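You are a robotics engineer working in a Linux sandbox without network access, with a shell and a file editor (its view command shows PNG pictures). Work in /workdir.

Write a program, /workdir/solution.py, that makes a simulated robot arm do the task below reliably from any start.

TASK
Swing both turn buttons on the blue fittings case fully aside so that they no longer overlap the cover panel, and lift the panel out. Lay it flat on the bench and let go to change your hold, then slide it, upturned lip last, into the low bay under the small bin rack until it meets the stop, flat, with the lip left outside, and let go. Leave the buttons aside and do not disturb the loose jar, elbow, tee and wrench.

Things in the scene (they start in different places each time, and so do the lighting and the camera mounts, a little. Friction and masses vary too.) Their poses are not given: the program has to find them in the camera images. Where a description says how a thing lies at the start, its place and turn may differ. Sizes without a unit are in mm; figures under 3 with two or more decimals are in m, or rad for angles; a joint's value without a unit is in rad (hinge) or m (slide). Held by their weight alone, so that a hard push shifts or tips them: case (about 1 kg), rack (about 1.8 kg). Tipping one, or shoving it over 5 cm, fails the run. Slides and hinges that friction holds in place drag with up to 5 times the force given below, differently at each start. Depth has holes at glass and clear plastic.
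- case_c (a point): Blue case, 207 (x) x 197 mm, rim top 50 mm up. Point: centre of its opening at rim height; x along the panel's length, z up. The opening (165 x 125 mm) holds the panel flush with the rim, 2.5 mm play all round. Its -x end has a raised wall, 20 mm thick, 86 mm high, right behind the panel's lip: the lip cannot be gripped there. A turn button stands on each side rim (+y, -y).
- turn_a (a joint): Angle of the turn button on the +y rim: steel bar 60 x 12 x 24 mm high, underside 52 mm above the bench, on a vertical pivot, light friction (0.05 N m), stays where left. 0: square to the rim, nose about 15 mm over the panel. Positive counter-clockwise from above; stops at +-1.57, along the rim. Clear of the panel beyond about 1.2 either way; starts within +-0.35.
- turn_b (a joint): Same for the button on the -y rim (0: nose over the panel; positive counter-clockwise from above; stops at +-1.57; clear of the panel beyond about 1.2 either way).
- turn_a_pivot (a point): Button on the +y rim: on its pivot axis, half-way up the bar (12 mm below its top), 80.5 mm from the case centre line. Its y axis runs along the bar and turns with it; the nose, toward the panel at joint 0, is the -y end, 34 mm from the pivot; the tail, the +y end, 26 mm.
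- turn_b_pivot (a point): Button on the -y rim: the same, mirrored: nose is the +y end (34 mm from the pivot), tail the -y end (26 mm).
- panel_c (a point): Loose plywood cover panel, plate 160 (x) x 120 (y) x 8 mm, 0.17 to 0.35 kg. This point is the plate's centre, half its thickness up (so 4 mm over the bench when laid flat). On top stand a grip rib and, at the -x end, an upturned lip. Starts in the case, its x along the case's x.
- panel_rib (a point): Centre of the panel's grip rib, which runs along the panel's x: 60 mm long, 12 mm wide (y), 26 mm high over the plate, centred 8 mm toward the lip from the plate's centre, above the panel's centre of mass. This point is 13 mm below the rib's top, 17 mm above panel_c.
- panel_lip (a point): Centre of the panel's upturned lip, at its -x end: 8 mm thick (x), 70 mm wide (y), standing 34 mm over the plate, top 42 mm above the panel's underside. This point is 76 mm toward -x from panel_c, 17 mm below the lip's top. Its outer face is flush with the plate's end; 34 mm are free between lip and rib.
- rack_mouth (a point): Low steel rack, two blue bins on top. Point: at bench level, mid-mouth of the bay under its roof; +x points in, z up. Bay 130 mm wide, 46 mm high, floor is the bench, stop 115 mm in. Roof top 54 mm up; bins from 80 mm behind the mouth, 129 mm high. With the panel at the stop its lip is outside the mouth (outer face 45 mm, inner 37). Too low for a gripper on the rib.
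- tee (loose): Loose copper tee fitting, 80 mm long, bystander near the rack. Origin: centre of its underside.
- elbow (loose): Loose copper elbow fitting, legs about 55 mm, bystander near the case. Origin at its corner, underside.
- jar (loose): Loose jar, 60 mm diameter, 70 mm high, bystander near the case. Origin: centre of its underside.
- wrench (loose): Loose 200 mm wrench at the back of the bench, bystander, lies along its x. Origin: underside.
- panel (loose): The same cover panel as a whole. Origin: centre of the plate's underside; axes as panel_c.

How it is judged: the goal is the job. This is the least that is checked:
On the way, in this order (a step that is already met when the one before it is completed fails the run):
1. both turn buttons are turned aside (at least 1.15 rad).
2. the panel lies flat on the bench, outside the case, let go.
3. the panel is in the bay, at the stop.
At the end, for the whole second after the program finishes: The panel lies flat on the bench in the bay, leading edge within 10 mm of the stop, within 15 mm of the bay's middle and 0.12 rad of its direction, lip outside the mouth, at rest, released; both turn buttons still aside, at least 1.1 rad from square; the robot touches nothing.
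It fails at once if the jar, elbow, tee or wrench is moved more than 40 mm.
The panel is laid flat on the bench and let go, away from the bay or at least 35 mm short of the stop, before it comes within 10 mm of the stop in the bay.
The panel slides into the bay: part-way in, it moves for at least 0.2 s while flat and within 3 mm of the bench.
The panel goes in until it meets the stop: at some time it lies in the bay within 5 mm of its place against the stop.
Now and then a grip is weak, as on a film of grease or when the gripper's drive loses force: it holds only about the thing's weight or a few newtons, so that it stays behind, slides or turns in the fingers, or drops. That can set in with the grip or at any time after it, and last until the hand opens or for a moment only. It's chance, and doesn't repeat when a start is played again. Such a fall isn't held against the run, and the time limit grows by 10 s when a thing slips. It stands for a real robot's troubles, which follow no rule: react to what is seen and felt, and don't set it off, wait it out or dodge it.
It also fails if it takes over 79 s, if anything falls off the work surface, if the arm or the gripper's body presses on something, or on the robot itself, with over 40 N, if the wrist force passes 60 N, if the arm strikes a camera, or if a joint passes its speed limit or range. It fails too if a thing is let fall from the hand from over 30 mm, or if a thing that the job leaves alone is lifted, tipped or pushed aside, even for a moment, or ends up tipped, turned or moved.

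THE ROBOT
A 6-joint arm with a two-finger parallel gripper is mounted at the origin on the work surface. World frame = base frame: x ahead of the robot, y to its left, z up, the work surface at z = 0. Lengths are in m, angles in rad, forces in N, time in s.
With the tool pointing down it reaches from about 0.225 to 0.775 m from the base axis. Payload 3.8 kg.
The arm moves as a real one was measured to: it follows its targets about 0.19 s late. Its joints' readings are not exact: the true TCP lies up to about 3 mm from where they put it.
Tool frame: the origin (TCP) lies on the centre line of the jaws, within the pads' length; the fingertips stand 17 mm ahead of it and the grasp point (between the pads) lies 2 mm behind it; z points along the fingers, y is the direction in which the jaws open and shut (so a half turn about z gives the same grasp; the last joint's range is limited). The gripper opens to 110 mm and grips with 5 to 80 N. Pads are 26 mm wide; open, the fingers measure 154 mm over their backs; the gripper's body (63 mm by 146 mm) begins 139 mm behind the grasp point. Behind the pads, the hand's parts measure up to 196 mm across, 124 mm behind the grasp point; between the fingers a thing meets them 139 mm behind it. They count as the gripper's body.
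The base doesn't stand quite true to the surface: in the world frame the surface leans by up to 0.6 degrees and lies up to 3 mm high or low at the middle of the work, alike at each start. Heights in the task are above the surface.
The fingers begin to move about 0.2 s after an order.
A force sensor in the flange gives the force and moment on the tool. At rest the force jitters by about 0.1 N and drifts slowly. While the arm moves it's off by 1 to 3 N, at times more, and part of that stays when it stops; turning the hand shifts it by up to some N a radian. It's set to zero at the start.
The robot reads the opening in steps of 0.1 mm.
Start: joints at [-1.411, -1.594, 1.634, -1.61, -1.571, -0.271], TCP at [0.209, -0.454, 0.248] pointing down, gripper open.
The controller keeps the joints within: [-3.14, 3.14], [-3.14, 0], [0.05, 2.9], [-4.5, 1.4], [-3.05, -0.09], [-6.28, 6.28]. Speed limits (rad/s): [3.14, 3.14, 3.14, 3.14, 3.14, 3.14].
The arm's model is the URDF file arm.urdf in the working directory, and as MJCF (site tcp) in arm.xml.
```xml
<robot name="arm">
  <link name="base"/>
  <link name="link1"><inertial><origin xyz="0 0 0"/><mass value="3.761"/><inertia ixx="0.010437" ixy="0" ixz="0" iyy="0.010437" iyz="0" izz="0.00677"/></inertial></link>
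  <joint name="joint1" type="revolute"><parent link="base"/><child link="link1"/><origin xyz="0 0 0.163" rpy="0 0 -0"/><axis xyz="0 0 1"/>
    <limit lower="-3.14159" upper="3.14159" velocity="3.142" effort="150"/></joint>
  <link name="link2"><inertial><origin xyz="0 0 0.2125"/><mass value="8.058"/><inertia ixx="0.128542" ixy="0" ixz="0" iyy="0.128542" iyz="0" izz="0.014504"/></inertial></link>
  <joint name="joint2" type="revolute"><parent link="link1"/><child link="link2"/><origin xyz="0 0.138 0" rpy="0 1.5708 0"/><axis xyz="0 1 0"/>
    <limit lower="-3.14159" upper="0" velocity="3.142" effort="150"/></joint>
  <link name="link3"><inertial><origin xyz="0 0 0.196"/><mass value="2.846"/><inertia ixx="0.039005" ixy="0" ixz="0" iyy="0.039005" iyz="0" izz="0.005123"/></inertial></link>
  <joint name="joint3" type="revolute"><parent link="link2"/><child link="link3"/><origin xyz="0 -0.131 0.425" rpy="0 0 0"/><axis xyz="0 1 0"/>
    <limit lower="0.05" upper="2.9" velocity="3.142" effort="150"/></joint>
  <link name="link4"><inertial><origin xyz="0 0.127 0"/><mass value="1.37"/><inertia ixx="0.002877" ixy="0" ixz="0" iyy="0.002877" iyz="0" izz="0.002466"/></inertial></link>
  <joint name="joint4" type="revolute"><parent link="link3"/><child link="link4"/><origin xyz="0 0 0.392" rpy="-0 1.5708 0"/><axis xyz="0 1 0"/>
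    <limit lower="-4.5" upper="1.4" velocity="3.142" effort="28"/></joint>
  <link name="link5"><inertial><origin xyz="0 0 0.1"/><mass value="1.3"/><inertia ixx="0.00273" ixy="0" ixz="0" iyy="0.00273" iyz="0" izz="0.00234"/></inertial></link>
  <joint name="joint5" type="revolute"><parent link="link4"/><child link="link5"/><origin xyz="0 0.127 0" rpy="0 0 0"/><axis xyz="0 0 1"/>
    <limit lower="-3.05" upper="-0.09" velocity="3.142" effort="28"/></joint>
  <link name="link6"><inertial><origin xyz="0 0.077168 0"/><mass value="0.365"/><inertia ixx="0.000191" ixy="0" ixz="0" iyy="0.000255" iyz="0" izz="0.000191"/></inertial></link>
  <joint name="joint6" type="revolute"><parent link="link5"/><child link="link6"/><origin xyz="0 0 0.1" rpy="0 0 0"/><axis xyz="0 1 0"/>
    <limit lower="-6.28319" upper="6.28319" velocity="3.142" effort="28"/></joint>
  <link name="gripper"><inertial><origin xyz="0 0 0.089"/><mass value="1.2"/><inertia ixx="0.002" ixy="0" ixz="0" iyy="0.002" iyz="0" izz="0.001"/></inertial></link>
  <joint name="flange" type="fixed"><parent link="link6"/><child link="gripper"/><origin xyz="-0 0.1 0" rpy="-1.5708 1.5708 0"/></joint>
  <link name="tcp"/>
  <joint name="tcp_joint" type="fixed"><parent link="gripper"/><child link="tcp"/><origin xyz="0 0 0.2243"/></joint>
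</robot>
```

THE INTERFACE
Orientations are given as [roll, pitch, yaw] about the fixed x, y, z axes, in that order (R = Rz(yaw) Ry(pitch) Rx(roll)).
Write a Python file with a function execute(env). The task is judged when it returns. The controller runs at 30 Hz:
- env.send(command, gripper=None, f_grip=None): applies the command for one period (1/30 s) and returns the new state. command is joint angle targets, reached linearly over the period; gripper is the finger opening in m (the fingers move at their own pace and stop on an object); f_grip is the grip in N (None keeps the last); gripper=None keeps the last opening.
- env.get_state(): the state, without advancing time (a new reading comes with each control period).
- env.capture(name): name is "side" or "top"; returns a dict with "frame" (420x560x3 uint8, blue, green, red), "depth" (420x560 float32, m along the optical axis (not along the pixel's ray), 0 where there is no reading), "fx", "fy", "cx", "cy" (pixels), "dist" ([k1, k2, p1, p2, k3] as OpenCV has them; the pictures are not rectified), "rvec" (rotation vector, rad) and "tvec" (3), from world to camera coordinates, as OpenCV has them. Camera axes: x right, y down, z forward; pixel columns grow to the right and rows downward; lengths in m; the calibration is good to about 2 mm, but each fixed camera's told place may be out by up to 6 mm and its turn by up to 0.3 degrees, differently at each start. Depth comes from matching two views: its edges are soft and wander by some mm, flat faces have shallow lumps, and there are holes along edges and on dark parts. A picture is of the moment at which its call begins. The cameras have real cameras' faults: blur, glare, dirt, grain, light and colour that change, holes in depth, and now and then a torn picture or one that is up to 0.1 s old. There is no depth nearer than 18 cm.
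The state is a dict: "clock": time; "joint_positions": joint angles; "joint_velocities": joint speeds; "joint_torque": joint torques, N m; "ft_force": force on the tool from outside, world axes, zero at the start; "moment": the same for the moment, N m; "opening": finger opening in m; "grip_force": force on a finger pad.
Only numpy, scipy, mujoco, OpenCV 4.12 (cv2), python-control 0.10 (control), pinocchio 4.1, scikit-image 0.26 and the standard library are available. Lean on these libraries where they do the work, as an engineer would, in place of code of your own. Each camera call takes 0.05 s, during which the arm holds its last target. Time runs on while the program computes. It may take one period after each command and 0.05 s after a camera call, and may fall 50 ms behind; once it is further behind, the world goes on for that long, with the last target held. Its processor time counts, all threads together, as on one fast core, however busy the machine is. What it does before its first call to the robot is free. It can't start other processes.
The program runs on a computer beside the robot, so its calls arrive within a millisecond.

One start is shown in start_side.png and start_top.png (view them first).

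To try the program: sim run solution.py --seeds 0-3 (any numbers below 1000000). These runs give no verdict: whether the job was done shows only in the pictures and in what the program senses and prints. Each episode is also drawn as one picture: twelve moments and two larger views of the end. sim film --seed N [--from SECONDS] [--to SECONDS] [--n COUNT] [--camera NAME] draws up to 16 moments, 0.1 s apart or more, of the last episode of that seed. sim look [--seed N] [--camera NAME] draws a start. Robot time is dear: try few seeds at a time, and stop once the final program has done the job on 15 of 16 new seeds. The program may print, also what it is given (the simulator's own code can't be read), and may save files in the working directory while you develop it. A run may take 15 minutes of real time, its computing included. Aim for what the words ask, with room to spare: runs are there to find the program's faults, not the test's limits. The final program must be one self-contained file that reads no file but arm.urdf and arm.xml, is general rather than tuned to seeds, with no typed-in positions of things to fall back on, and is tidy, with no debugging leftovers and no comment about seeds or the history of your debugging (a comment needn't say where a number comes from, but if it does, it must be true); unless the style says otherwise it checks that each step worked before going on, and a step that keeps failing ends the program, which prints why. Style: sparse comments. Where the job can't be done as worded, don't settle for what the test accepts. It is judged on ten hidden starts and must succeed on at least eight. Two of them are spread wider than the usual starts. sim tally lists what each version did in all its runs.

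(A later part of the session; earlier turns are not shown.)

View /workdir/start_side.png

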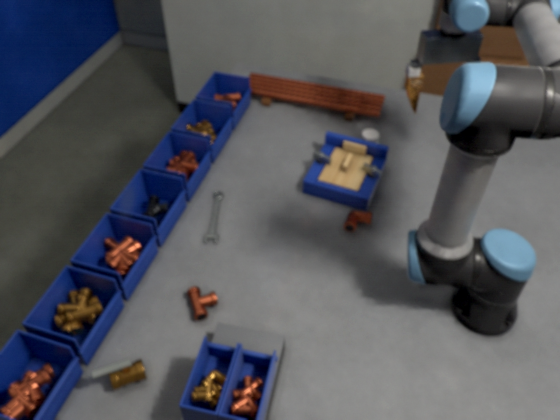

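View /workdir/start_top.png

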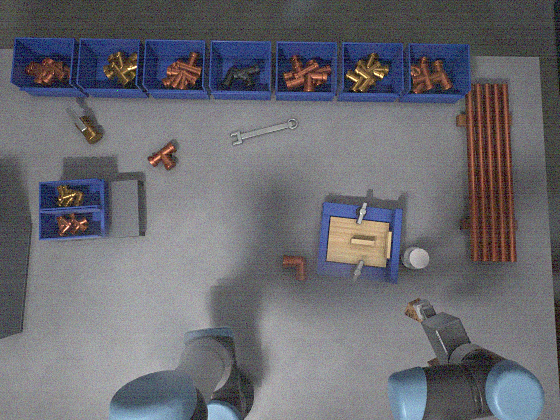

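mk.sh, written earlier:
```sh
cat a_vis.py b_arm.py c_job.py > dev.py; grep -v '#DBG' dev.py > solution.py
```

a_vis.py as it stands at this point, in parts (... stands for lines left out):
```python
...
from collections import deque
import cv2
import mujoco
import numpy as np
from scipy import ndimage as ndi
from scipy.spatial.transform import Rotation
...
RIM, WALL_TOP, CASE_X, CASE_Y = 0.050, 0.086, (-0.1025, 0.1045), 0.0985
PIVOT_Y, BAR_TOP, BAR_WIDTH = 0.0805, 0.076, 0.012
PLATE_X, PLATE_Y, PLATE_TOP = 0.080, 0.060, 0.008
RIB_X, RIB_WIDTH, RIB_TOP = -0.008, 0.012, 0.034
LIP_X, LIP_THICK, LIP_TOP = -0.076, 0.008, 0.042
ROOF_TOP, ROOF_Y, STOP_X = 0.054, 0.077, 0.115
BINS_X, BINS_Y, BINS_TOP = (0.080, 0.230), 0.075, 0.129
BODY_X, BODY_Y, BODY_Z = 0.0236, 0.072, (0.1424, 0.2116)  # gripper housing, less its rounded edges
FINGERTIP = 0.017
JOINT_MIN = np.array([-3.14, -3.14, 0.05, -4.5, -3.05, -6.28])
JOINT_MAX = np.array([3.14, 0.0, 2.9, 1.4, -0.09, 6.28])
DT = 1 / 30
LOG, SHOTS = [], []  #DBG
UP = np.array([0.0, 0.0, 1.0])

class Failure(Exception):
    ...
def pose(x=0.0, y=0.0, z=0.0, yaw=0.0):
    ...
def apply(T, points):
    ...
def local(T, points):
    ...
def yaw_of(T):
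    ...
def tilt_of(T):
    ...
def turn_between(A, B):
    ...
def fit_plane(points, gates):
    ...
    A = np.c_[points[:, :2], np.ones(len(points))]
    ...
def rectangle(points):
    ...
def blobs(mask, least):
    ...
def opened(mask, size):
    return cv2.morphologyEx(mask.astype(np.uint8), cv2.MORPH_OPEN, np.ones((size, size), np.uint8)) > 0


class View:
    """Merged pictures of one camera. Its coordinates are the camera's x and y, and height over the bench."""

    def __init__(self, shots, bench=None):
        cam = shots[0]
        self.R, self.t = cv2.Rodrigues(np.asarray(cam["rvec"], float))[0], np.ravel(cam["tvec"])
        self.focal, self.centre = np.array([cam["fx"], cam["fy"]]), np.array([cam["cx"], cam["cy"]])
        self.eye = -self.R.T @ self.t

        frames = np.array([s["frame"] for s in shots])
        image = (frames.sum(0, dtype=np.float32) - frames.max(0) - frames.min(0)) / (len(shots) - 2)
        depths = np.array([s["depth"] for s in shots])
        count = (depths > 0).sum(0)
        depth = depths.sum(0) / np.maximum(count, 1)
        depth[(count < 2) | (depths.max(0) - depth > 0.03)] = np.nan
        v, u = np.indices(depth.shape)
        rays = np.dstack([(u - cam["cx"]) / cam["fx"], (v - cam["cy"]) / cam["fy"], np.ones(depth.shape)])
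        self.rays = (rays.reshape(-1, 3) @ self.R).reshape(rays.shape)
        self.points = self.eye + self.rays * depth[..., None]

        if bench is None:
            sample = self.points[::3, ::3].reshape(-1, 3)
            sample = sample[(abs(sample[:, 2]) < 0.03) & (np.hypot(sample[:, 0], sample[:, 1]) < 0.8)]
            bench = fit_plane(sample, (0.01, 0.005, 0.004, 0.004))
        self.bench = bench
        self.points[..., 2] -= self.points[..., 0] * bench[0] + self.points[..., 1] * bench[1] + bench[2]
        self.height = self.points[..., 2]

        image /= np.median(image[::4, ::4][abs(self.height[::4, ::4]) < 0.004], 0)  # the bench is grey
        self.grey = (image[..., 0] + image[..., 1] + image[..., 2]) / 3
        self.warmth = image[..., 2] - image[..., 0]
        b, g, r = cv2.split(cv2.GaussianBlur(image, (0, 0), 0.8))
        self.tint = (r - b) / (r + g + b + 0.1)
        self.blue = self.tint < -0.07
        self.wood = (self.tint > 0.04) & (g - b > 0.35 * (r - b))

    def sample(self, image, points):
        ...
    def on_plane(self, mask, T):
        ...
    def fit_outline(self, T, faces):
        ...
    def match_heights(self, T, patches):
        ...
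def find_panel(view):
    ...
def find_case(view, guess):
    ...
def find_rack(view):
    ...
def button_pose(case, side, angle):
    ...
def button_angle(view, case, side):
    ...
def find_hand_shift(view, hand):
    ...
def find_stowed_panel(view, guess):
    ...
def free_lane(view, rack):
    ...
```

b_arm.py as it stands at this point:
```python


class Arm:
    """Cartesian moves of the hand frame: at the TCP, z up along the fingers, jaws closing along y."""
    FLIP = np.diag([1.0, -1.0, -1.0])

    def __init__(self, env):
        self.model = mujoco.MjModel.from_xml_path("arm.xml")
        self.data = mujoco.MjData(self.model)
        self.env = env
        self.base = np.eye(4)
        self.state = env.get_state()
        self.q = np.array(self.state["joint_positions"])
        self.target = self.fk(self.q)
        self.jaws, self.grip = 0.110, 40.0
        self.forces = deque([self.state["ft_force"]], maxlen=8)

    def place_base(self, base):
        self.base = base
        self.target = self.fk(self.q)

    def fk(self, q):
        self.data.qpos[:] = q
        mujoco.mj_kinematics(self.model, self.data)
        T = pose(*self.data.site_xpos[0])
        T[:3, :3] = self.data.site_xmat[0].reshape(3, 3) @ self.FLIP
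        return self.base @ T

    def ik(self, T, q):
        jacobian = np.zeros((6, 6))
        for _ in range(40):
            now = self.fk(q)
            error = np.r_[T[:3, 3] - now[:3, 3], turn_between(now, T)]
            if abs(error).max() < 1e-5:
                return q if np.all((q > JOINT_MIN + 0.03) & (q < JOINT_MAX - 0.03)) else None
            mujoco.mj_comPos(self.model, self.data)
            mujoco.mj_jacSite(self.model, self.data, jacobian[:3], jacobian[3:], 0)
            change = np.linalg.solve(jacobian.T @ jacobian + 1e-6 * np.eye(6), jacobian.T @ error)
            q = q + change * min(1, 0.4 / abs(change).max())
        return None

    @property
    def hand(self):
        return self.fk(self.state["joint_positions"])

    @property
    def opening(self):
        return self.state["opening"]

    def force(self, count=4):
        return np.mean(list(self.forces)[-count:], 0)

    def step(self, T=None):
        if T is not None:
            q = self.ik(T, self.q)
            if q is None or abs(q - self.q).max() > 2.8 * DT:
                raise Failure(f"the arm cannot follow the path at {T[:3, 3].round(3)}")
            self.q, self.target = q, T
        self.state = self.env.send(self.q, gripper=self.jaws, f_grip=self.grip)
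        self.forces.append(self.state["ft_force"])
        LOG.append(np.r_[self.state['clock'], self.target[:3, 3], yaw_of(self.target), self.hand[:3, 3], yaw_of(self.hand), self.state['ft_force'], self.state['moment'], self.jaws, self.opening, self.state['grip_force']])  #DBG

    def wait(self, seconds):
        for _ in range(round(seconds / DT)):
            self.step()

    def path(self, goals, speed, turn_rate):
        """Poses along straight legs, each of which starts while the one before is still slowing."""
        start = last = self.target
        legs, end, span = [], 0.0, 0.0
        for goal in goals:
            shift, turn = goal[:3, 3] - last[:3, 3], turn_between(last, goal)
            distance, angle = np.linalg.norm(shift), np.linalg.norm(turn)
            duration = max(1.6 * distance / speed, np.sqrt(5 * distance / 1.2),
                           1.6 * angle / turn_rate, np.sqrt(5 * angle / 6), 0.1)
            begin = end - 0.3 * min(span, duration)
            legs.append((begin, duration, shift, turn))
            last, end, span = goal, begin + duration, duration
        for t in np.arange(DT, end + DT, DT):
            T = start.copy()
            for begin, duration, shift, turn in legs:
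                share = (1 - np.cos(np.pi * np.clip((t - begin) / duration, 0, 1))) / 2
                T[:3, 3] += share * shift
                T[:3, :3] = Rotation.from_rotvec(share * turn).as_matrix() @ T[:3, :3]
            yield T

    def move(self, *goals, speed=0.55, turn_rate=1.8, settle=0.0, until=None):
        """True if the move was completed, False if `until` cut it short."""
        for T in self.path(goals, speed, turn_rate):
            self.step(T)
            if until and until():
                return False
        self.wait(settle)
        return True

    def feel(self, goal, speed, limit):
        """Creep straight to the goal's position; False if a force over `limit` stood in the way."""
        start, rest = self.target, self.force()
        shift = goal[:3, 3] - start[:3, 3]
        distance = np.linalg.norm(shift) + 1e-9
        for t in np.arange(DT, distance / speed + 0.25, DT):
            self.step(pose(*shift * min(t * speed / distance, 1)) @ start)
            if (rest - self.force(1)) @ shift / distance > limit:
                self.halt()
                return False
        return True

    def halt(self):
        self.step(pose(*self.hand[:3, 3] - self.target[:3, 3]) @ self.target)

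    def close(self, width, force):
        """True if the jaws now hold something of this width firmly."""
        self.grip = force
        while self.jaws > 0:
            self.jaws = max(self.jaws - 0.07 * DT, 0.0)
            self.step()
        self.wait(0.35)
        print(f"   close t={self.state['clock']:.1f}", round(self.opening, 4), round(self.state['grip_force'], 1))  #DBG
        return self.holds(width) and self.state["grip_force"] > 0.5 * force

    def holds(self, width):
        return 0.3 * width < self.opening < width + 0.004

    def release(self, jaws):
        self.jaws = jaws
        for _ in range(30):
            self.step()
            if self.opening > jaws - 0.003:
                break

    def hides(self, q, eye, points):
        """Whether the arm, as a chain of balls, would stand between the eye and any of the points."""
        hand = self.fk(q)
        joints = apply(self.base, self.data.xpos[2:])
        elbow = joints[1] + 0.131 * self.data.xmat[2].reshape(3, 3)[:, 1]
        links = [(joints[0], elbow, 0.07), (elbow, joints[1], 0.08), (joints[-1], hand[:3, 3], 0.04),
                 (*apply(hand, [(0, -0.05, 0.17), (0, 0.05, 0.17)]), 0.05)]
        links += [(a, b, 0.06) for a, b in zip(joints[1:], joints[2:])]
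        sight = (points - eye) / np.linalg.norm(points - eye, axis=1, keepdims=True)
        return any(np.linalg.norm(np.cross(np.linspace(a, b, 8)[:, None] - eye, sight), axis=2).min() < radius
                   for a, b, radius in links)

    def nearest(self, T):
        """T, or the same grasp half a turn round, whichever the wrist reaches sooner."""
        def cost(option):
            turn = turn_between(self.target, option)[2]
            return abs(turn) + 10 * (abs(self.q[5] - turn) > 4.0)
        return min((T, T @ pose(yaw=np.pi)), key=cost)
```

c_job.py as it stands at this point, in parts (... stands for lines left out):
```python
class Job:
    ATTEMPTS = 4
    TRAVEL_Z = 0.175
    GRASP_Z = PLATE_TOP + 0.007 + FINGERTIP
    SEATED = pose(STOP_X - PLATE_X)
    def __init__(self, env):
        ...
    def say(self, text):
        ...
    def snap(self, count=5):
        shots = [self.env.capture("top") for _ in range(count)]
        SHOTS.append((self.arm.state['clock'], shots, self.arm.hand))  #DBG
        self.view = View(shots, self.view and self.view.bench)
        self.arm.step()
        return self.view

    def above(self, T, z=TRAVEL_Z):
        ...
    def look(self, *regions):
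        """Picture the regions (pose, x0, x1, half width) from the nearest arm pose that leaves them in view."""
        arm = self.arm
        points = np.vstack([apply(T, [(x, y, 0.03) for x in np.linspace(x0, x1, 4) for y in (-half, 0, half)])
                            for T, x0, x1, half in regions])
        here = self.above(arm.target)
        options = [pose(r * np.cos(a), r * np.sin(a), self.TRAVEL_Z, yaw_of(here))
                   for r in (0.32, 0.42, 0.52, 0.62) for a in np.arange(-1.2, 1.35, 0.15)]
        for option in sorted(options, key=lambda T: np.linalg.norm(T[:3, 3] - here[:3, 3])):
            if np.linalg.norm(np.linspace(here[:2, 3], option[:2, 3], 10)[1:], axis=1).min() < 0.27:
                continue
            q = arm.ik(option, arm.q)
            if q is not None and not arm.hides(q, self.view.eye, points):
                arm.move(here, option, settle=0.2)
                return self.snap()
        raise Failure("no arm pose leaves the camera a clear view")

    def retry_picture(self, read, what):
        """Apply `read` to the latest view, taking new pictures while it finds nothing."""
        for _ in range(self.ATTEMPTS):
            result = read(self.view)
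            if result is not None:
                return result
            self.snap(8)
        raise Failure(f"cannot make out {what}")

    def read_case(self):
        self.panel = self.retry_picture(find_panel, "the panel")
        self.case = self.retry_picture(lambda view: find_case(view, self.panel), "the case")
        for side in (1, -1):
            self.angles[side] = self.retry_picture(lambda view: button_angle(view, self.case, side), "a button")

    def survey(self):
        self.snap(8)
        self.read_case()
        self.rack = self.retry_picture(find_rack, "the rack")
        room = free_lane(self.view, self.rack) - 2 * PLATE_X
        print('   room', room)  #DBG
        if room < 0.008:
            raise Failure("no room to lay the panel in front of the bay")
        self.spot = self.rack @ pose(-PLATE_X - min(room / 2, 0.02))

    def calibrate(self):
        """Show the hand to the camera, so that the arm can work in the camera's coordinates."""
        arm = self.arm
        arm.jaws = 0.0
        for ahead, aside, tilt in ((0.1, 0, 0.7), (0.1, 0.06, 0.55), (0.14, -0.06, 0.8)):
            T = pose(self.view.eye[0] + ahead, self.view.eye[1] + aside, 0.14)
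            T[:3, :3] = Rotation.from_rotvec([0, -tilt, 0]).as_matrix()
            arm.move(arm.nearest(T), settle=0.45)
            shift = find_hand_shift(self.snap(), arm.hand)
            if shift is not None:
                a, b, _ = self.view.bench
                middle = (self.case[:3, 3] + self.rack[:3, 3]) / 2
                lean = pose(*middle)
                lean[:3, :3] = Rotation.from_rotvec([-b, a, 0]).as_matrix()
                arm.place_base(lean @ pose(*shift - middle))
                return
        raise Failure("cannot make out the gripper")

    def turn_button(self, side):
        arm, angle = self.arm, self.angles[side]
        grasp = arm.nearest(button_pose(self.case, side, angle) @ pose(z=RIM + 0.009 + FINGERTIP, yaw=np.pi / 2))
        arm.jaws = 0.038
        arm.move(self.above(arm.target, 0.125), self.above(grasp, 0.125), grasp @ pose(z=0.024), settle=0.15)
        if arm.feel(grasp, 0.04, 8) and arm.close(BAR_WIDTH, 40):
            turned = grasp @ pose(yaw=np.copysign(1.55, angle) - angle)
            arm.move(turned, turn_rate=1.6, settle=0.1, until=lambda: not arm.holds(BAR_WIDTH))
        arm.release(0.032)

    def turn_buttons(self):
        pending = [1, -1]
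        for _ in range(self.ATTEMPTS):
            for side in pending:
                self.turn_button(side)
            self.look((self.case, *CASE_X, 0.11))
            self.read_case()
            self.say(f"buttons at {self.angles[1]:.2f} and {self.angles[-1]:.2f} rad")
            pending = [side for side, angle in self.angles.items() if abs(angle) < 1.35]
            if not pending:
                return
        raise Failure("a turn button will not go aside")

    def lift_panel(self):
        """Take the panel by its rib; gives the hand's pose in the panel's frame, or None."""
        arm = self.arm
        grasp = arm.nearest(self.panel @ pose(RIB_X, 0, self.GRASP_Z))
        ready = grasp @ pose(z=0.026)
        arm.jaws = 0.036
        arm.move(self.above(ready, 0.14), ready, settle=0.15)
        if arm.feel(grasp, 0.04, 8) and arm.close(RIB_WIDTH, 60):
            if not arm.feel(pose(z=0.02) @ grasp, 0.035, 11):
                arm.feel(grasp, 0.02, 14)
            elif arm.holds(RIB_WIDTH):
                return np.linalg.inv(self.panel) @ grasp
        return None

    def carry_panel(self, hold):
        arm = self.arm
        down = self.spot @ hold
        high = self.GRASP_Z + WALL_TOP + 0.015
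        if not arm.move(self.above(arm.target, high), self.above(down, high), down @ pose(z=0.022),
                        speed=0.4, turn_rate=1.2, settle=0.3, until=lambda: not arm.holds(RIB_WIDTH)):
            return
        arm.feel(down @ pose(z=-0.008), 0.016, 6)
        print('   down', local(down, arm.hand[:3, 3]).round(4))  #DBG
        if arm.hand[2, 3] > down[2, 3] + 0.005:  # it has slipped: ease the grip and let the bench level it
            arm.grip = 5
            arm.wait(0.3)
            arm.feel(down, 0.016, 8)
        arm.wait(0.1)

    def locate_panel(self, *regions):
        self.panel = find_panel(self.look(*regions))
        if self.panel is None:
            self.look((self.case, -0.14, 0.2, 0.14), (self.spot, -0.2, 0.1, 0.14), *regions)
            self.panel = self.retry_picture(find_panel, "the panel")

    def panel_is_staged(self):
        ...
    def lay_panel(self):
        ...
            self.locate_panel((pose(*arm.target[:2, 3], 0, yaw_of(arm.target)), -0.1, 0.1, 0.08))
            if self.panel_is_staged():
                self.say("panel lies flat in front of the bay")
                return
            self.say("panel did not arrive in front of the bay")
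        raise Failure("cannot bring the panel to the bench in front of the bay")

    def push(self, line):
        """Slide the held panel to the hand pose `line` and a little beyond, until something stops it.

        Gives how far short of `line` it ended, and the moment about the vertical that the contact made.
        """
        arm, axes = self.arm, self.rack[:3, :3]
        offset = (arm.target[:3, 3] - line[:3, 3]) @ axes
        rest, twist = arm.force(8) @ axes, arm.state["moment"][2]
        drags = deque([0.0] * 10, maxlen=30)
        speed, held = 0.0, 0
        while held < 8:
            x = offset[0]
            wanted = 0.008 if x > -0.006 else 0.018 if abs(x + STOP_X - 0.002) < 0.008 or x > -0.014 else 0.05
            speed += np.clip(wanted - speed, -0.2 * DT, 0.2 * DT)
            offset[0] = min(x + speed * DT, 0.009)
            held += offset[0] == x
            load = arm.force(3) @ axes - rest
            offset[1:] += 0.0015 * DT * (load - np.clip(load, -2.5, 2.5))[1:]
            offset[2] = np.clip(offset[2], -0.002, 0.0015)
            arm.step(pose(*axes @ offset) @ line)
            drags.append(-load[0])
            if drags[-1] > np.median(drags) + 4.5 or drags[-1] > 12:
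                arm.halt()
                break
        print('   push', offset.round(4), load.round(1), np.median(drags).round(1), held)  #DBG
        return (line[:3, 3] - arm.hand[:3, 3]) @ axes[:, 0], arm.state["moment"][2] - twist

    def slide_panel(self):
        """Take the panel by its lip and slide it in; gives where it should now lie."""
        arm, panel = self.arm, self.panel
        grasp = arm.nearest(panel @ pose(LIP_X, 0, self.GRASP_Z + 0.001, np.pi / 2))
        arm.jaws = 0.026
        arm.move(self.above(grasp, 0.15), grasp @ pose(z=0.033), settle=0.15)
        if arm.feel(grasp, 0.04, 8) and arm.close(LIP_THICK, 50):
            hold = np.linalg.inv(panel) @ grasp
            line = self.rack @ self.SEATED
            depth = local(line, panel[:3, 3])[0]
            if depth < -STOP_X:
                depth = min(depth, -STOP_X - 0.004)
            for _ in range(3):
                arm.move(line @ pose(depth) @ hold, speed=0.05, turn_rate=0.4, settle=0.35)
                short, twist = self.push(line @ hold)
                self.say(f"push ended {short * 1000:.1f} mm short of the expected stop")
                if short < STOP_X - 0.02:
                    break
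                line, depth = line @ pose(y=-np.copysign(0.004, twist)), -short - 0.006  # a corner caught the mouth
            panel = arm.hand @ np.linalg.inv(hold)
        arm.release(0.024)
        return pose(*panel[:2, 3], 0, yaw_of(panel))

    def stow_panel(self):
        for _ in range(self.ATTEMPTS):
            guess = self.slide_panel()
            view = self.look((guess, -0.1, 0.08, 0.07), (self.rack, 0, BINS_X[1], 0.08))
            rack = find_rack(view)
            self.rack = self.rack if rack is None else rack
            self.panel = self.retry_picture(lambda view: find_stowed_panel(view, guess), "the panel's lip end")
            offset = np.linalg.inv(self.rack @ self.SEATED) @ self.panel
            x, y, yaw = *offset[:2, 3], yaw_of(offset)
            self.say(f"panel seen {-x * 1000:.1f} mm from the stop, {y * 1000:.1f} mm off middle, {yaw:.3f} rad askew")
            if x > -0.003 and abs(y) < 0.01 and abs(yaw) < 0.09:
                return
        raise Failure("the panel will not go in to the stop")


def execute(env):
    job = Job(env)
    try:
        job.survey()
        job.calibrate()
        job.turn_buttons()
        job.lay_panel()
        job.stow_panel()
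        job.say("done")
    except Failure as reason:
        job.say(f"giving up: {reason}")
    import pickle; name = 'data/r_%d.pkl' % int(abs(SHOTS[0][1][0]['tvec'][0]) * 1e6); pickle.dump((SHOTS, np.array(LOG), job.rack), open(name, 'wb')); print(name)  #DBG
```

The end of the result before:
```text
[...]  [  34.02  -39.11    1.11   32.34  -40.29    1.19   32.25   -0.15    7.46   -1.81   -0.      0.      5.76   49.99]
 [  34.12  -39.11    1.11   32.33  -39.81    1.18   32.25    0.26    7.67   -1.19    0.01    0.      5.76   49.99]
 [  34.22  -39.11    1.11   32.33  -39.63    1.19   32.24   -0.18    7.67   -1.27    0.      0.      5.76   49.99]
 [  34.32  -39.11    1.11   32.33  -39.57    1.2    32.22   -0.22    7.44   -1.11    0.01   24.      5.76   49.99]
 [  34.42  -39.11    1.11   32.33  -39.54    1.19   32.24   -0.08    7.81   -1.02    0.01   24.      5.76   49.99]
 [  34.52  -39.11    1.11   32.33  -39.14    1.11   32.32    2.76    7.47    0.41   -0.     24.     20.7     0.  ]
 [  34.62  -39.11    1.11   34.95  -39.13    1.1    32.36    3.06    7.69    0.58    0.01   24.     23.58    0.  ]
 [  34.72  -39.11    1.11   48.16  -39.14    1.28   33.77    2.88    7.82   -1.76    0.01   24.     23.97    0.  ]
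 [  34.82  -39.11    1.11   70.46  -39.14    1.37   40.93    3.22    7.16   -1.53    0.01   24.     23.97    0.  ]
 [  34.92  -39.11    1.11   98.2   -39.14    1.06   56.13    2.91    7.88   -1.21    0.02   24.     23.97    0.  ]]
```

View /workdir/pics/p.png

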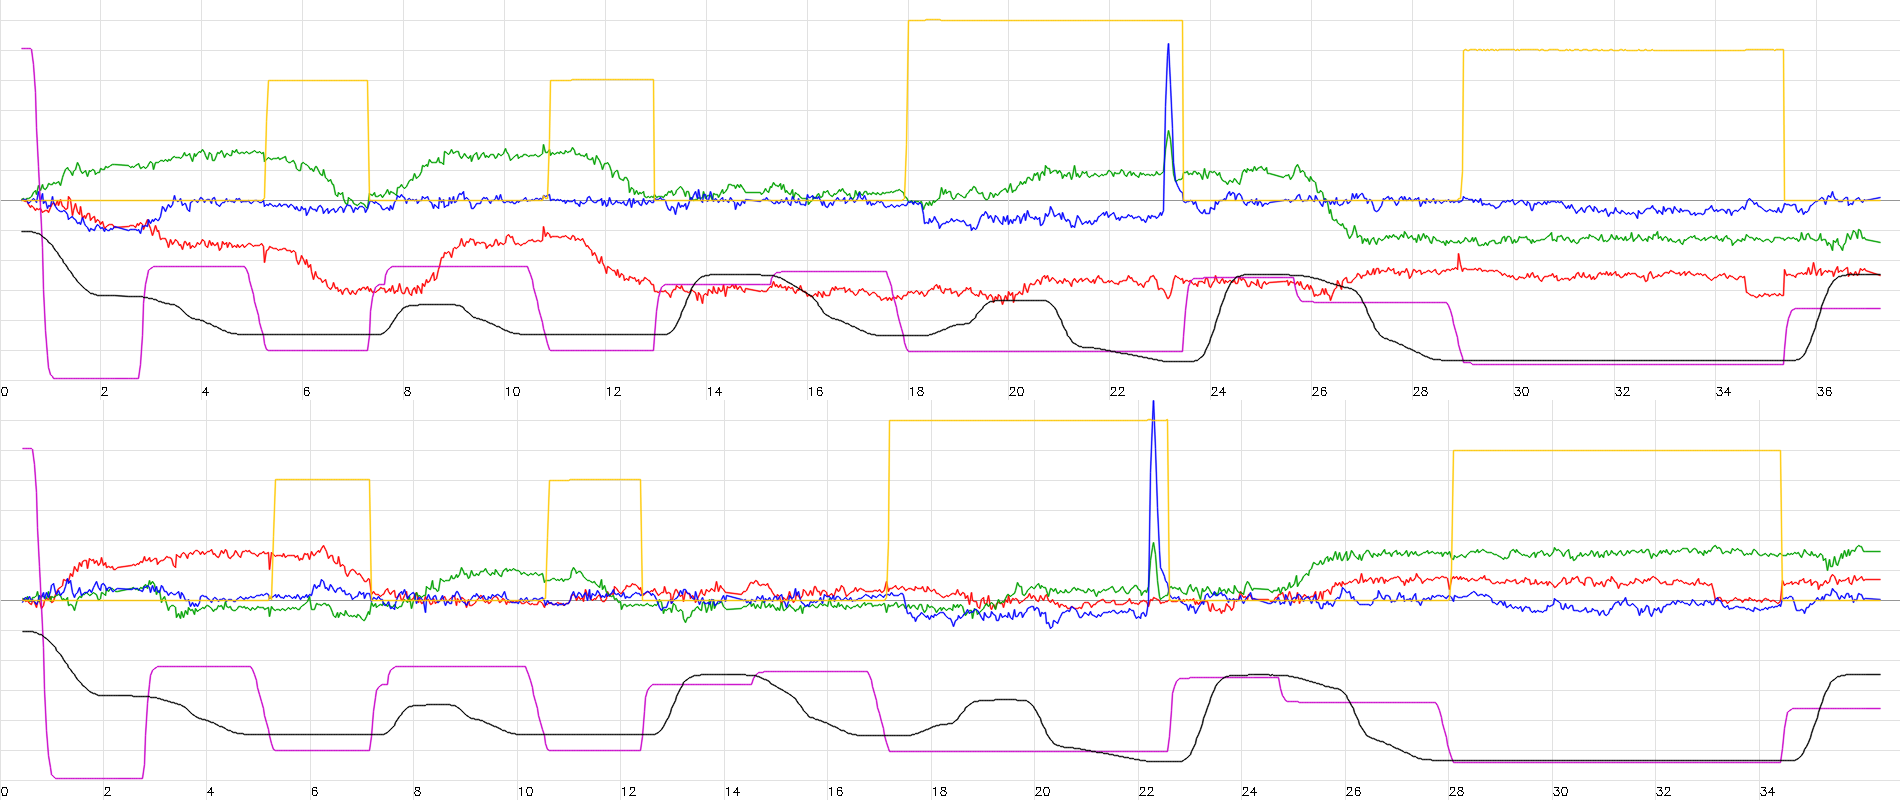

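```bash
cd /workdir; cat > t4.py <<'E'
from a_vis import *
import pickle,sys
rows=[]
for n in sys.argv[1:]:
    S,L,R=pickle.load(open(f'data/r_{n}.pkl','rb'));L=L[L[:,0]>L[-1,0]-11];t=(L[:,0]-L[0,0])*100
    im=np.full((400,1100,3),255,np.uint8)
    for f in range(-5,6):cv2.line(im,(0,200-f*35),(1900,200-f*35),(225,)*3 if f else (150,)*3)
    F=(L[:,9:12]-L[:10,9:12].mean(0))@R[:3,:3];M=(L[:,12:15]-L[:10,12:15].mean(0))@R[:3,:3]
    for y,c in((F[:,0],(190,190,255)),(F[:,2],(255,190,190)),(-M[:,1]/.25,(0,0,200)),(M[:,0]/.25,(0,150,0)),(M[:,2]/.06,(0,0,0))):
        cv2.polylines(im,[np.c_[t,200-y*35].astype(np.int32)],False,c,1,cv2.LINE_AA)
    V=View(S[-1][1],View(S[0][1]).bench);I=np.mean([x['frame'] for x in S[-1][1]],0)
    x,y=np.meshgrid(np.arange(-.07,.03-1e-6,.00025),np.arange(.08,-.02+1e-6,-.00025));p=apply(R,np.dstack([x,y,x*0]))
    o=np.dstack([V.sample(I[...,k],p) for k in range(3)]).astype(np.uint8).copy();w=np.dstack(3*[np.clip(V.sample(V.warmth,p)*400+30,0,255).astype(np.uint8)])
    for a in(o,w):a[::6,100]=(0,0,255);a[80,::6]=(0,0,255)
    rows.append(np.hstack([im,o,w]))
cv2.imwrite('pics/p.png',np.vstack(rows))
E
python3 t4.py 150794 128526
```

View /workdir/pics/p.png

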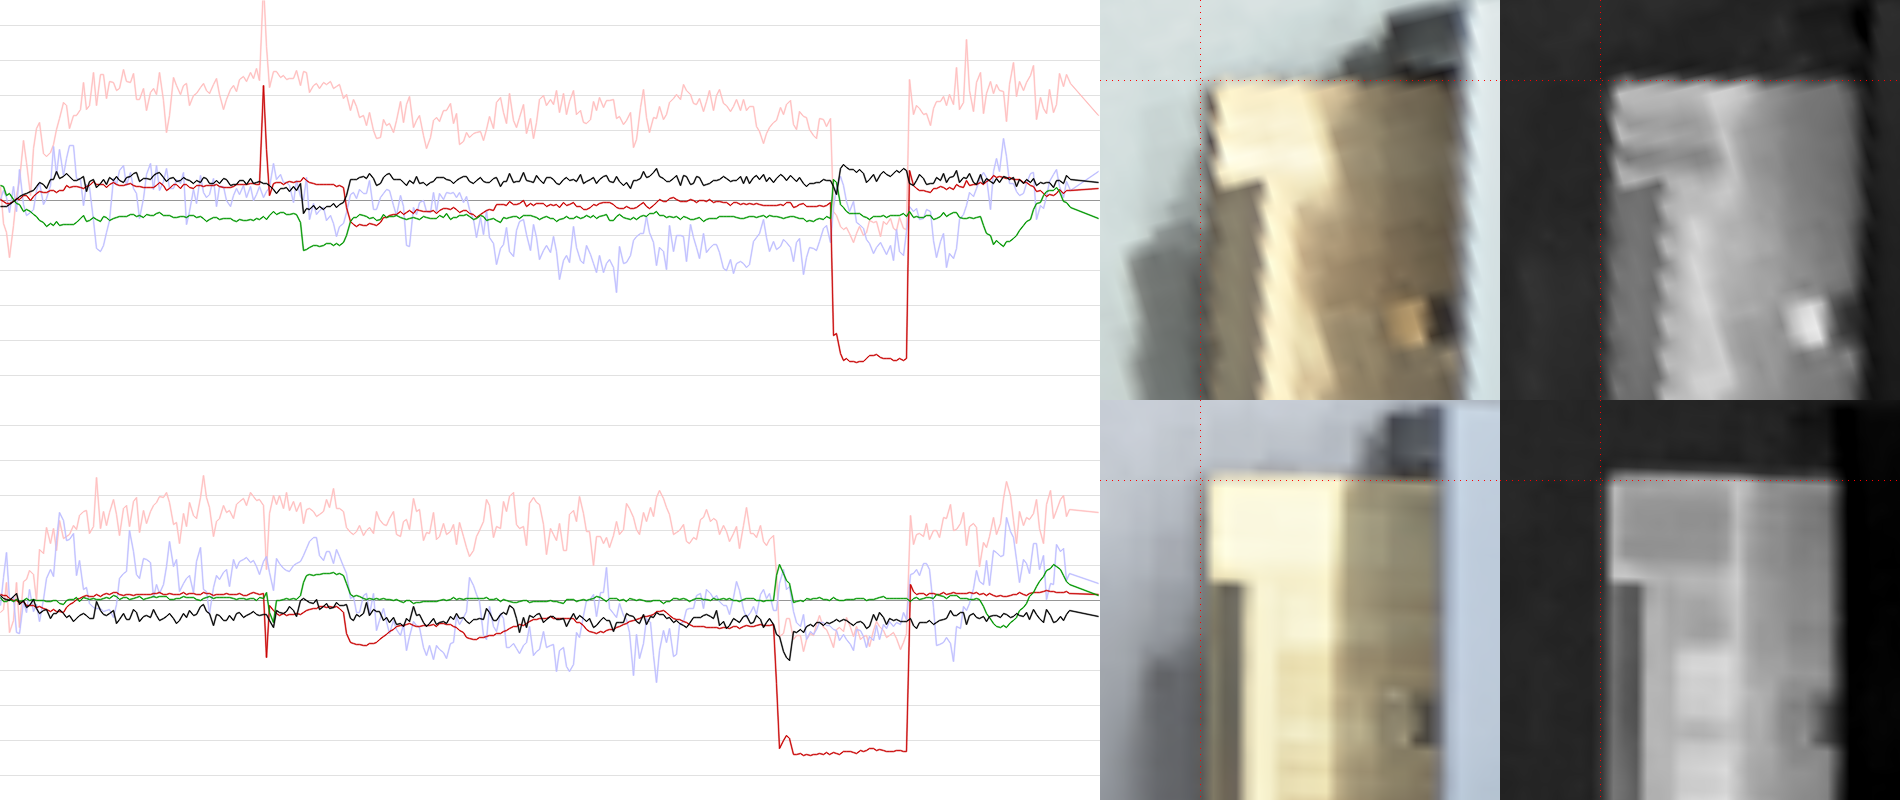

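```bash
cd /workdir; cat > ed.py <<'E'
def edit(f,*pairs):
    s=open(f).read()
    for p in pairs:
        if len(p)==2:
            assert s.count(p[0])==1,(p[0],s.count(p[0]));s=s.replace(*p)
        else:
            i=s.index(p[0]);j=s.index(p[1],i);s=s[:i]+p[2]+s[j:]
    open(f,'w').write(s)
E
python3 - <<'E'
from ed import edit
edit('a_vis.py',
("shots, bench=None","shots, earlier=None"),
("        self.points = self.eye + self.rays","        self.height =",'''        reach = self.rays * depth[..., None]

        if earlier:
            self.scale, self.bench = earlier.scale, earlier.bench
        else:
            sample = self.eye + reach[::3, ::3].reshape(-1, 3)
            sample = sample[(abs(sample[:, 2]) < 0.03) & (np.hypot(sample[:, 0], sample[:, 1]) < 0.8)]
            plane = fit_plane(sample, (0.01, 0.005, 0.004, 0.004))
            bias = sample[:, :2].mean(0) @ plane[:2] + plane[2]
            self.scale, self.bench = self.eye[2] / (self.eye[2] - bias), plane - [0, 0, bias]
        self.points = self.eye + self.scale * reach
        self.points[..., 2] -= self.points[..., :2] @ self.bench[:2] + self.bench[2]
'''))
edit('b_arm.py',
("    def step(self",'''    def side_force(self):
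        """Level force at the fingers of the upright hand, from the moment, which is far quieter than the force."""
        return np.cross(UP, self.state["moment"]) / FLANGE_TO_TIP

    def step(self'''))
edit('a_vis.py',("FINGERTIP = 0.017","FINGERTIP, FLANGE_TO_TIP = 0.017, 0.241"))
edit('c_job.py',
("self.view and self.view.bench","self.view"),
("    def read_case","        for side in (1, -1)",'''    def read_case(self, guess):
        self.case = self.retry_picture(lambda view: find_case(view, guess), "the case")
'''),
("""        self.snap(8)
        self.read_case()
""","""        self.snap(8)
        self.read_case(self.retry_picture(find_panel, "the panel"))
"""),
("    def turn_buttons","    def lift_panel",'''    def turn_buttons(self):
        for attempt in range(self.ATTEMPTS + 1):
            self.say(f"buttons at {self.angles[1]:.2f} and {self.angles[-1]:.2f} rad")
            pending = [side for side, angle in self.angles.items() if abs(angle) < 1.35]
            if not pending:
                return
            if attempt == self.ATTEMPTS:
                raise Failure("a turn button will not go aside")
            for side in pending:
                self.turn_button(side)
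            self.inspect_case()

    def inspect_case(self):
        self.look((self.case, *CASE_X, 0.11))
        self.read_case(self.case)

'''),
("        arm.feel(down @ pose(z=-0.008), 0.016","    def locate_panel",'''        if not arm.feel(down @ pose(z=0.005), 0.014, 6):
            arm.grip = 5  # it has slipped: ease the grip and let the bench level it
            arm.wait(0.3)
        arm.feel(down @ pose(z=-0.008), 0.006, 6)
        print('   down', local(down, arm.hand[:3, 3]).round(4), arm.grip)  #DBG
        arm.wait(0.1)

'''),
("""        arm = self.arm
        for _ in range(self.ATTEMPTS):
            hold =""","""        arm = self.arm
        self.panel = self.retry_picture(find_panel, "the panel")
        for _ in range(self.ATTEMPTS):
            hold ="""),
("    def push(self","def execute",'''    def push(self, line):
        """Slide the held panel toward the hand pose `line` and a little beyond, until it meets something.

        Gives how far short of `line` that was and the contact's moment about the vertical, or None.
        """
        arm, axes = self.arm, self.rack[:3, :3]
        offset = (arm.target[:3, 3] - line[:3, 3]) @ axes
        rest, weight, twist = arm.side_force(), arm.force(8)[2], arm.state["moment"][2]
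        drags = deque([1.0] * 10, maxlen=20)
        speed, held = 0.0, 0
        while held < 8:
            x = offset[0]
            wanted = 0.005 if x > -0.005 else 0.015 if abs(x + STOP_X - 0.002) < 0.009 or x > -0.014 else 0.045
            speed += np.clip(wanted - speed, -0.2 * DT, 0.2 * DT)
            offset[0] = min(x + speed * DT, 0.009)
            held += offset[0] == x
            drag, side, _ = (rest - arm.side_force()) @ axes
            offset[1] -= 0.0015 * DT * (side - np.clip(side, -1.2, 1.2))
            offset[2] = np.clip(offset[2] + 0.00025 * DT * (arm.force()[2] - weight), -0.0025, 0.0015)
            arm.step(pose(*axes @ offset) @ line)
            drags.append(drag)
            if min(drag, drags[-2]) > min(np.median(drags) + 1.6, 7):
                arm.halt()
                print('   push', offset.round(4), drag.round(1), np.median(drags).round(1), side.round(1), ((line[:3, 3] - arm.hand[:3, 3]) @ axes[:, 0]).round(4))  #DBG
                return (line[:3, 3] - arm.hand[:3, 3]) @ axes[:, 0], arm.state["moment"][2] - twist
        return None

    def insert(self, hold):
        """Line the held panel up with the bay and slide it in; True if the stop was felt."""
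        line = self.rack @ self.SEATED
        depth = local(line, self.panel[:3, 3])[0]
        if depth < 0.015 - STOP_X:
            depth = min(depth, -STOP_X - 0.006)
        for _ in range(self.ATTEMPTS):
            self.arm.move(line @ pose(depth) @ hold, speed=0.05, turn_rate=0.4, settle=0.35)
            contact = self.push(line @ hold)
            if contact is None:
                break
            short, twist = contact
            if short < STOP_X - 0.02:
                return short < 0.008
            self.say("a corner caught the mouth of the bay")
            line, depth = line @ pose(y=-np.copysign(0.004, twist)), -short - 0.006
        return False

    def stow_panel(self):
        arm = self.arm
        for _ in range(self.ATTEMPTS):
            grasp = arm.nearest(self.panel @ pose(LIP_X, 0, self.GRASP_Z + 0.001, np.pi / 2))
            hold, guess, felt = np.linalg.inv(self.panel) @ grasp, self.panel, False
            arm.jaws = 0.026
            arm.move(self.above(grasp), grasp @ pose(z=0.033), settle=0.15)
            if arm.feel(grasp, 0.03, 8) and arm.close(LIP_THICK, 50):
                felt = self.insert(hold)
                moved = arm.hand @ np.linalg.inv(hold)
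                guess = pose(*moved[:2, 3], 0, yaw_of(moved))
            arm.release(0.024)
            if self.panel_is_stowed(guess) and felt:
                return
        raise Failure("the panel will not go in to the stop")

    def panel_is_stowed(self, guess):
        rack = find_rack(self.look((guess, -0.1, 0.08, 0.07), (self.rack, 0, BINS_X[1], 0.08)))
        self.rack = self.rack if rack is None else rack
        outside = local(self.rack, guess[:3, 3])[0] + PLATE_X < 0.015
        self.panel = self.retry_picture(
            lambda view: find_panel(view) if outside else find_stowed_panel(view, guess), "the panel")
        offset = np.linalg.inv(self.rack @ self.SEATED) @ self.panel
        x, y, yaw = *offset[:2, 3], yaw_of(offset)
        self.say(f"panel seen {-x * 1000:.1f} mm from the stop, {y * 1000:.1f} mm off middle, {yaw:.3f} rad askew")
        return x > -0.003 and abs(y) < 0.01 and abs(yaw) < 0.09


'''),
("        job.stow_panel()\n","        job.stow_panel()\n        job.inspect_case()\n        job.turn_buttons()\n"),
("arm.feel(grasp, 0.04, 8) and arm.close(BAR","arm.feel(grasp, 0.03, 8) and arm.close(BAR"),
("arm.feel(grasp, 0.04, 8) and arm.close(RIB","arm.feel(grasp, 0.03, 8) and arm.close(RIB"),
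)
E
sh mk.sh; sim run dev.py --seeds 2-7 | tee r1.log
```

```text
seed 2: ran (39.95 s)
  peaks (forces smoothed over 0.04 s; joint_speed as a share of its limit): {'wrist_N': 9.3, 'joint_speed': 0.49}
  printed:
       panel [-0.5, 0.2, -0.5, 1.0, 0.5] 0.98 1.0 0.015 0.0504 [ 0.592  -0.2323  0.042 ] 1.3616
       case [-0.0, -0.0, -0.0, -0.0] 0.98 [ 0.5914 -0.2339  0.    ] 1.3611
       button 1 -0.275 0.52 0.03
       button -1 -0.325 0.44 0.04
       rack [0.5, -0.3, 0.5, 0.5, 0.5] 1.0 [0.4978 0.2683 0.    ] 1.3936
       room 0.15346395621624329
       hand [0.004  0.0005 0.    ] 0.89 [ 0.5  1.   0.5  0.5 -0.5 -1.  -0.5 -0.5] [0.93 0.93 0.94 0.95 0.94 0.94 0.93 0.93]
    [  2.6 s] buttons at -0.28 and -0.33 rad
       close t=5.8 0.0097 40.0
       close t=11.2 0.0098 39.9
       case [-0.0, -0.0, -0.0, -0.0] 1.0 [ 0.5912 -0.2341  0.    ] 1.357
       button 1 -1.575 0.55 0.04
       button -1 -1.5 0.43 0.06
    [ 14.9 s] buttons at -1.58 and -1.50 rad
       panel [-0.0, -0.0, -0.5, 1.0, 1.0] 1.0 0.99 0.008 0.0501 [ 0.5918 -0.2325  0.042 ] 1.3584
       close t=18.3 0.0096 60.0
       down [ 0.     -0.      0.0004] 60
       panel [0.5, -0.0, 1.0, -0.0, 0.5] 1.0 0.94 0.028 0.0078 [0.4814 0.1694 0.    ] 1.3975
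    [ 26.4 s] panel lies flat in front of the bay
       close t=30.5 0.0058 50.0
       push [-0.      0.0001 -0.0002] 5.1 0.5 -2.2 0.0012
       rack [0.5, -0.0, 0.5, 0.5, 0.5] 1.0 [0.4981 0.2686 0.    ] 1.3953
       stowed [1.0, 0.5, -0.0, -0.0, -0.8] 1.0
    [ 38.0 s] panel seen 0.2 mm from the stop, -0.4 mm off middle, 0.001 rad askew
       case [-0.0, -0.5, -0.0, -0.0] 1.0 [ 0.5912 -0.2341  0.    ] 1.357
       button 1 -1.575 0.5 0.0
       button -1 -1.5 0.38 0.04
    [ 38.6 s] buttons at -1.58 and -1.50 rad
    [ 38.6 s] done
    data/r_162811.pkl
seed 3: ran (40.38 s)
  peaks (forces smoothed over 0.04 s; joint_speed as a share of its limit): {'wrist_N': 5.85, 'joint_speed': 0.59}
  printed:
       panel [0.5, 0.2, 0.5, 1.5, -0.0] 0.96 1.0 0.006 0.0498 [ 0.5473 -0.2249  0.042 ] 1.5255
       case [-0.0, -0.5, -0.0, -0.5] 0.97 [ 0.5467 -0.2256  0.    ] 1.5258
       button 1 -0.35 0.49 0.02
       button -1 0.05 0.37 0.02
       rack [1.0, -0.0, -0.0, 0.7, -1.0] 1.0 [0.5092 0.1924 0.    ] 1.5761
       room 0.04975936865816813
       hand [-0.0009 -0.0027  0.    ] 0.82 [ 0.4  0.7  0.3  0.6 -0.4  0.2 -1.2 -0.1] [0.94 0.87 0.94 0.93 0.68 0.8  0.89 0.93]
    [  2.6 s] buttons at -0.35 and 0.05 rad
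       close t=5.8 0.0097 40.0
       close t=11.4 0.0098 39.8
       case [-0.0, -0.5, -0.0, -0.5] 1.0 [ 0.5464 -0.2268  0.    ] 1.5203
       button 1 -1.575 0.56 0.04
       button -1 1.55 0.39 0.04
    [ 15.4 s] buttons at -1.58 and 1.55 rad
       panel [0.5, 0.5, 0.5, 1.5, 1.0] 1.0 1.0 0.009 0.0497 [ 0.547  -0.2261  0.042 ] 1.52
       close t=18.7 0.0096 60.0
       down [0.     0.     0.0009] 60
       panel [-0.0, -0.0, 0.5, -0.0, 0.5] 1.0 0.99 0.019 0.0082 [0.5101 0.0913 0.    ] 1.5833
    [ 26.4 s] panel lies flat in front of the bay
       close t=30.4 0.0058 50.0
       push [0.0018 0.     0.0003] 3.7 0.7 -1.3 -0.0007
       rack [1.0, -0.0, -0.5, 0.5, -1.0] 0.99 [0.5098 0.1926 0.    ] 1.579
       stowed [1.0, 0.5, -0.0, -0.0, -0.5] 1.0
    [ 38.4 s] panel seen 0.0 mm from the stop, -1.0 mm off middle, -0.016 rad askew
       case [-0.0, -0.5, -0.0, -0.5] 1.0 [ 0.5464 -0.2269  0.    ] 1.5205
       button 1 -1.55 0.56 0.01
       button -1 1.55 0.36 0.02
    [ 39.1 s] buttons at -1.55 and 1.55 rad
    [ 39.1 s] done
    data/r_141190.pkl
seed 4: ran (41.32 s)
  peaks (forces smoothed over 0.04 s; joint_speed as a share of its limit): {'wrist_N': 10.21, 'joint_speed': 0.49}
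  printed:
       panel [-0.0, -0.0, -0.0, -0.5, -0.5] 0.96 1.0 0.01 0.0502 [ 0.5498 -0.2116  0.042 ] 1.3581
       case [-0.0, -1.0, -0.0, -0.5] 0.98 [ 0.5487 -0.2123  0.    ] 1.3573
       button 1 -0.1 0.5 0.03
       button -1 -0.275 0.37 0.03
       rack [-0.0, -1.0, -0.0, -0.0, -0.5] 1.0 [0.4777 0.2785 0.    ] 1.5547
       room 0.10757856560201043
       hand [-0.0047  0.0011  0.    ] 0.76 [ 0.3 -1.1 -0.6 -0.3 -0.3 -0.1  1.9 -0.7] [0.9  0.85 0.89 0.93 0.93 0.95 0.88 0.59]
    [  2.5 s] buttons at -0.10 and -0.28 rad
       close t=5.7 0.0097 40.0
       close t=11.3 0.0098 39.9
       case [-0.0, -1.0, -0.0, -1.0] 0.99 [ 0.5457 -0.2149  0.    ] 1.3619
       button 1 -1.525 0.59 0.09
       button -1 -1.55 0.48 0.05
    [ 15.1 s] buttons at -1.53 and -1.55 rad
       panel [-0.0, -0.0, -0.0, -0.0, -1.0] 1.0 0.99 0.007 0.0498 [ 0.5468 -0.2141  0.042 ] 1.3603
       close t=18.4 0.0096 60.0
       down [ 0.     -0.0001 -0.0001] 60
       panel [-0.0, -0.0, -0.0, -0.5, -0.5] 1.0 1.0 0.028 0.0076 [0.4773 0.1768 0.    ] 1.5552
    [ 26.6 s] panel lies flat in front of the bay
       close t=30.7 0.0058 50.0
       push [0.0053 0.     0.0001] 3.7 0.6 -1.6 -0.0042
       rack [-0.0, -1.0, -0.5, -0.0, -0.5] 0.99 [0.4777 0.2785 0.    ] 1.5552
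       stowed [0.7, -0.0, -0.0, -0.5, -0.0] 1.0
    [ 39.3 s] panel seen -1.4 mm from the stop, -0.6 mm off middle, 0.005 rad askew
       case [-0.0, -0.5, -0.0, -0.5] 0.99 [ 0.5458 -0.2148  0.    ] 1.3617
       button 1 -1.525 0.5 0.02
       button -1 -1.575 0.53 0.04
    [ 40.0 s] buttons at -1.53 and -1.58 rad
    [ 40.0 s] done
    data/r_141590.pkl
seed 5: ran (40.53 s, 0.05 s of it while the program computed)
  peaks (forces smoothed over 0.04 s; joint_speed as a share of its limit): {'wrist_N': 6.84, 'joint_speed': 0.49}
  printed:
       panel [-0.0, -0.0, -0.5, -0.5, -0.5] 0.96 0.99 0.009 0.0497 [ 0.5275 -0.3039  0.042 ] 1.1796
       case [-0.0, -0.5, -0.0, -0.5] 0.97 [ 0.5266 -0.3037  0.    ] 1.1807
       button 1 0.325 0.48 0.03
       button -1 -0.325 0.42 0.03
       rack [-0.0, -0.0, -0.0, -0.0, -0.5] 0.97 [0.5393 0.226  0.    ] 1.433
       room 0.15544553430493055
       hand [-0.0019  0.0006  0.    ] 0.91 [ 0.4 -0.1  0.4  0.1  0.1 -0.1 -0.1 -0.1] [0.93 0.94 0.92 0.94 0.93 0.94 0.94 0.93]
    [  2.6 s] buttons at 0.32 and -0.33 rad
       close t=5.8 0.0098 39.9
       close t=11.3 0.0098 40.0
       case [-0.0, -0.5, 0.5, -0.5] 1.0 [ 0.5245 -0.3008  0.    ] 1.156
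       button 1 1.475 0.52 0.04
       button -1 -1.5 0.48 0.05
    [ 14.7 s] buttons at 1.47 and -1.50 rad
       panel [-0.5, -0.0, -0.5, -0.5, -0.5] 1.0 0.98 0.013 0.0496 [ 0.5255 -0.301   0.042 ] 1.1549
       close t=17.9 0.0096 60.0
       down [-0.      0.     -0.0002] 60
       panel [-0.0, -0.0, -0.0, -0.5, -0.5] 1.0 0.99 0.018 0.0076 [0.5265 0.1255 0.    ] 1.4351
    [ 26.3 s] panel lies flat in front of the bay
       close t=30.3 0.0058 50.0
       push [ 0.0035  0.     -0.0001] 4.0 0.7 -1.7 -0.0023
       rack [-0.0, -0.5, -0.0, -0.0, -0.5] 0.93 [0.5396 0.2261 0.    ] 1.4343
       stowed [0.5, -0.0, -0.0, -0.0, -0.5] 1.0
    [ 38.5 s] panel seen -0.9 mm from the stop, -0.3 mm off middle, 0.005 rad askew
       case [-0.3, -0.5, -0.5, -0.5] 1.0 [ 0.5251 -0.3011  0.    ] 1.1547
       button 1 1.475 0.48 0.01
       button -1 -1.475 0.4 0.04
    [ 39.2 s] buttons at 1.47 and -1.48 rad
    [ 39.2 s] done
    data/r_143101.pkl
seed 6: ran (40.72 s)
  peaks (forces smoothed over 0.04 s; joint_speed as a share of its limit): {'wrist_N': 4.56, 'joint_speed': 0.48}
  printed:
       panel [0.5, -0.0, 0.5, -0.0, -0.0] 0.96 1.0 0.019 0.0506 [ 0.5103 -0.2568  0.042 ] 1.8801
       case [-0.3, -0.5, -0.5, -0.5] 0.97 [ 0.5109 -0.2581  0.    ] 1.8804
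       button 1 -0.225 0.55 0.03
       button -1 -0.1 0.51 0.02
       rack [1.0, -0.5, -0.0, 1.0, -2.5] 0.93 [0.4709 0.2934 0.    ] 1.7485
       room 0.267403449586639
       hand [-0.0029 -0.0015  0.    ] 0.68 [ 0.4 -0.5 -2.   2.1 -0.9  0.   2.5  0.9] [0.91 0.88 0.91 0.87 0.92 0.94 0.91 0.53]
    [  2.6 s] buttons at -0.23 and -0.10 rad
       close t=5.8 0.0097 40.0
       close t=11.4 0.0098 39.9
       case [-0.5, -0.5, -0.0, -0.5] 1.0 [ 0.51   -0.2586  0.    ] 1.8685
       button 1 -1.55 0.61 0.03
       button -1 -1.475 0.54 0.05
    [ 15.3 s] buttons at -1.55 and -1.48 rad
       panel [0.5, -0.0, 0.5, 0.5, -0.0] 1.0 1.0 0.021 0.0504 [ 0.5094 -0.2573  0.042 ] 1.868
       close t=18.7 0.0096 60.0
       down [-0.     -0.      0.0018] 60
       panel [-0.0, -0.3, -0.0, -0.5, -1.0] 1.0 0.98 0.016 0.0073 [0.4872 0.193  0.    ] 1.7559
    [ 26.7 s] panel lies flat in front of the bay
       close t=30.8 0.0052 50.0
       push [ 0.002  -0.0001  0.0004] 4.9 1.4 -0.0 -0.0008
       rack [1.0, -0.5, -0.0, 0.5, -2.5] 0.96 [0.4707 0.2937 0.    ] 1.7482
       stowed [1.0, -0.0, -0.0, -0.8, -0.0] 1.0
    [ 38.7 s] panel seen -0.2 mm from the stop, 0.5 mm off middle, 0.011 rad askew
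       case [-0.0, -0.5, -0.0, -0.5] 1.0 [ 0.51   -0.2586  0.    ] 1.8688
       button 1 -1.55 0.57 0.01
       button -1 -1.475 0.53 0.04
    [ 39.4 s] buttons at -1.55 and -1.48 rad
    [ 39.4 s] done
    data/r_164218.pkl
seed 7: ran (42.35 s)
  peaks (forces smoothed over 0.04 s; joint_speed as a share of its limit): {'wrist_N': 5.59, 'joint_speed': 0.62}
  printed:
       panel [-0.0, -0.5, 0.5, -0.5, -0.5] 0.96 1.0 0.008 0.0501 [ 0.4573 -0.3747  0.042 ] 1.6085
       case [-0.5, -0.5, -0.5, -0.5] 0.97 [ 0.4566 -0.3749  0.    ] 1.6047
       button 1 0.1 0.56 0.02
       button -1 0.1 0.43 0.02
       rack [0.5, -1.0, -0.0, 0.5, -0.0] 0.99 [0.5736 0.2972 0.    ] 1.7461
       room 0.7997810629968253
       hand [-0.0031 -0.0024  0.    ] 0.73 [ 0.1  1.4  0.4  1.4 -1.1 -0.1 -1.6  0.1] [0.91 0.8  0.93 0.82 0.87 0.82 0.91 0.88]
    [  2.5 s] buttons at 0.10 and 0.10 rad
       close t=5.9 0.0098 40.0
       close t=11.7 0.0097 40.0
       case [-0.0, -0.5, -0.0, -0.5] 1.0 [ 0.4564 -0.3743  0.    ] 1.6065
       button 1 1.525 0.51 0.04
       button -1 1.6 0.48 0.04
    [ 15.7 s] buttons at 1.52 and 1.60 rad
       panel [-0.0, -0.0, -0.0, -0.5, -0.0] 1.0 1.0 0.007 0.05 [ 0.4571 -0.3742  0.042 ] 1.6094
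       close t=19.0 0.0096 60.0
       down [-0.      0.     -0.0004] 60
       panel [-0.5, -0.0, -0.5, -1.0, -0.5] 1.0 0.98 0.017 0.007 [0.5912 0.1965 0.    ] 1.7515
    [ 28.1 s] panel lies flat in front of the bay
       close t=32.1 0.0058 50.0
       push [ 0.0026 -0.      0.    ] 3.7 0.9 -0.3 -0.0015
       rack [-0.0, -0.5, -0.0, -0.0, -0.0] 0.99 [0.5738 0.2976 0.    ] 1.7474
       stowed [0.5, -0.5, -0.5, -0.0, -0.3] 1.0
    [ 40.4 s] panel seen -0.5 mm from the stop, 0.4 mm off middle, 0.002 rad askew
       case [-0.0, -0.5, -0.5, -0.5] 1.0 [ 0.4565 -0.3743  0.    ] 1.6069
       button 1 1.525 0.47 0.01
       button -1 1.625 0.43 0.02
    [ 41.0 s] buttons at 1.52 and 1.62 rad
    [ 41.0 s] done
    data/r_146698.pkl
seed 2 drawn, picture: /workdir/pics/film_17_2.png
seed 3 drawn, picture: /workdir/pics/film_17_3.png
seed 4 drawn, picture: /workdir/pics/film_17_4.png
seed 5 drawn, picture: /workdir/pics/film_17_5.png
seed 6 drawn, picture: /workdir/pics/film_17_6.png
seed 7 drawn, picture: /workdir/pics/film_17_7.png
6 run
```

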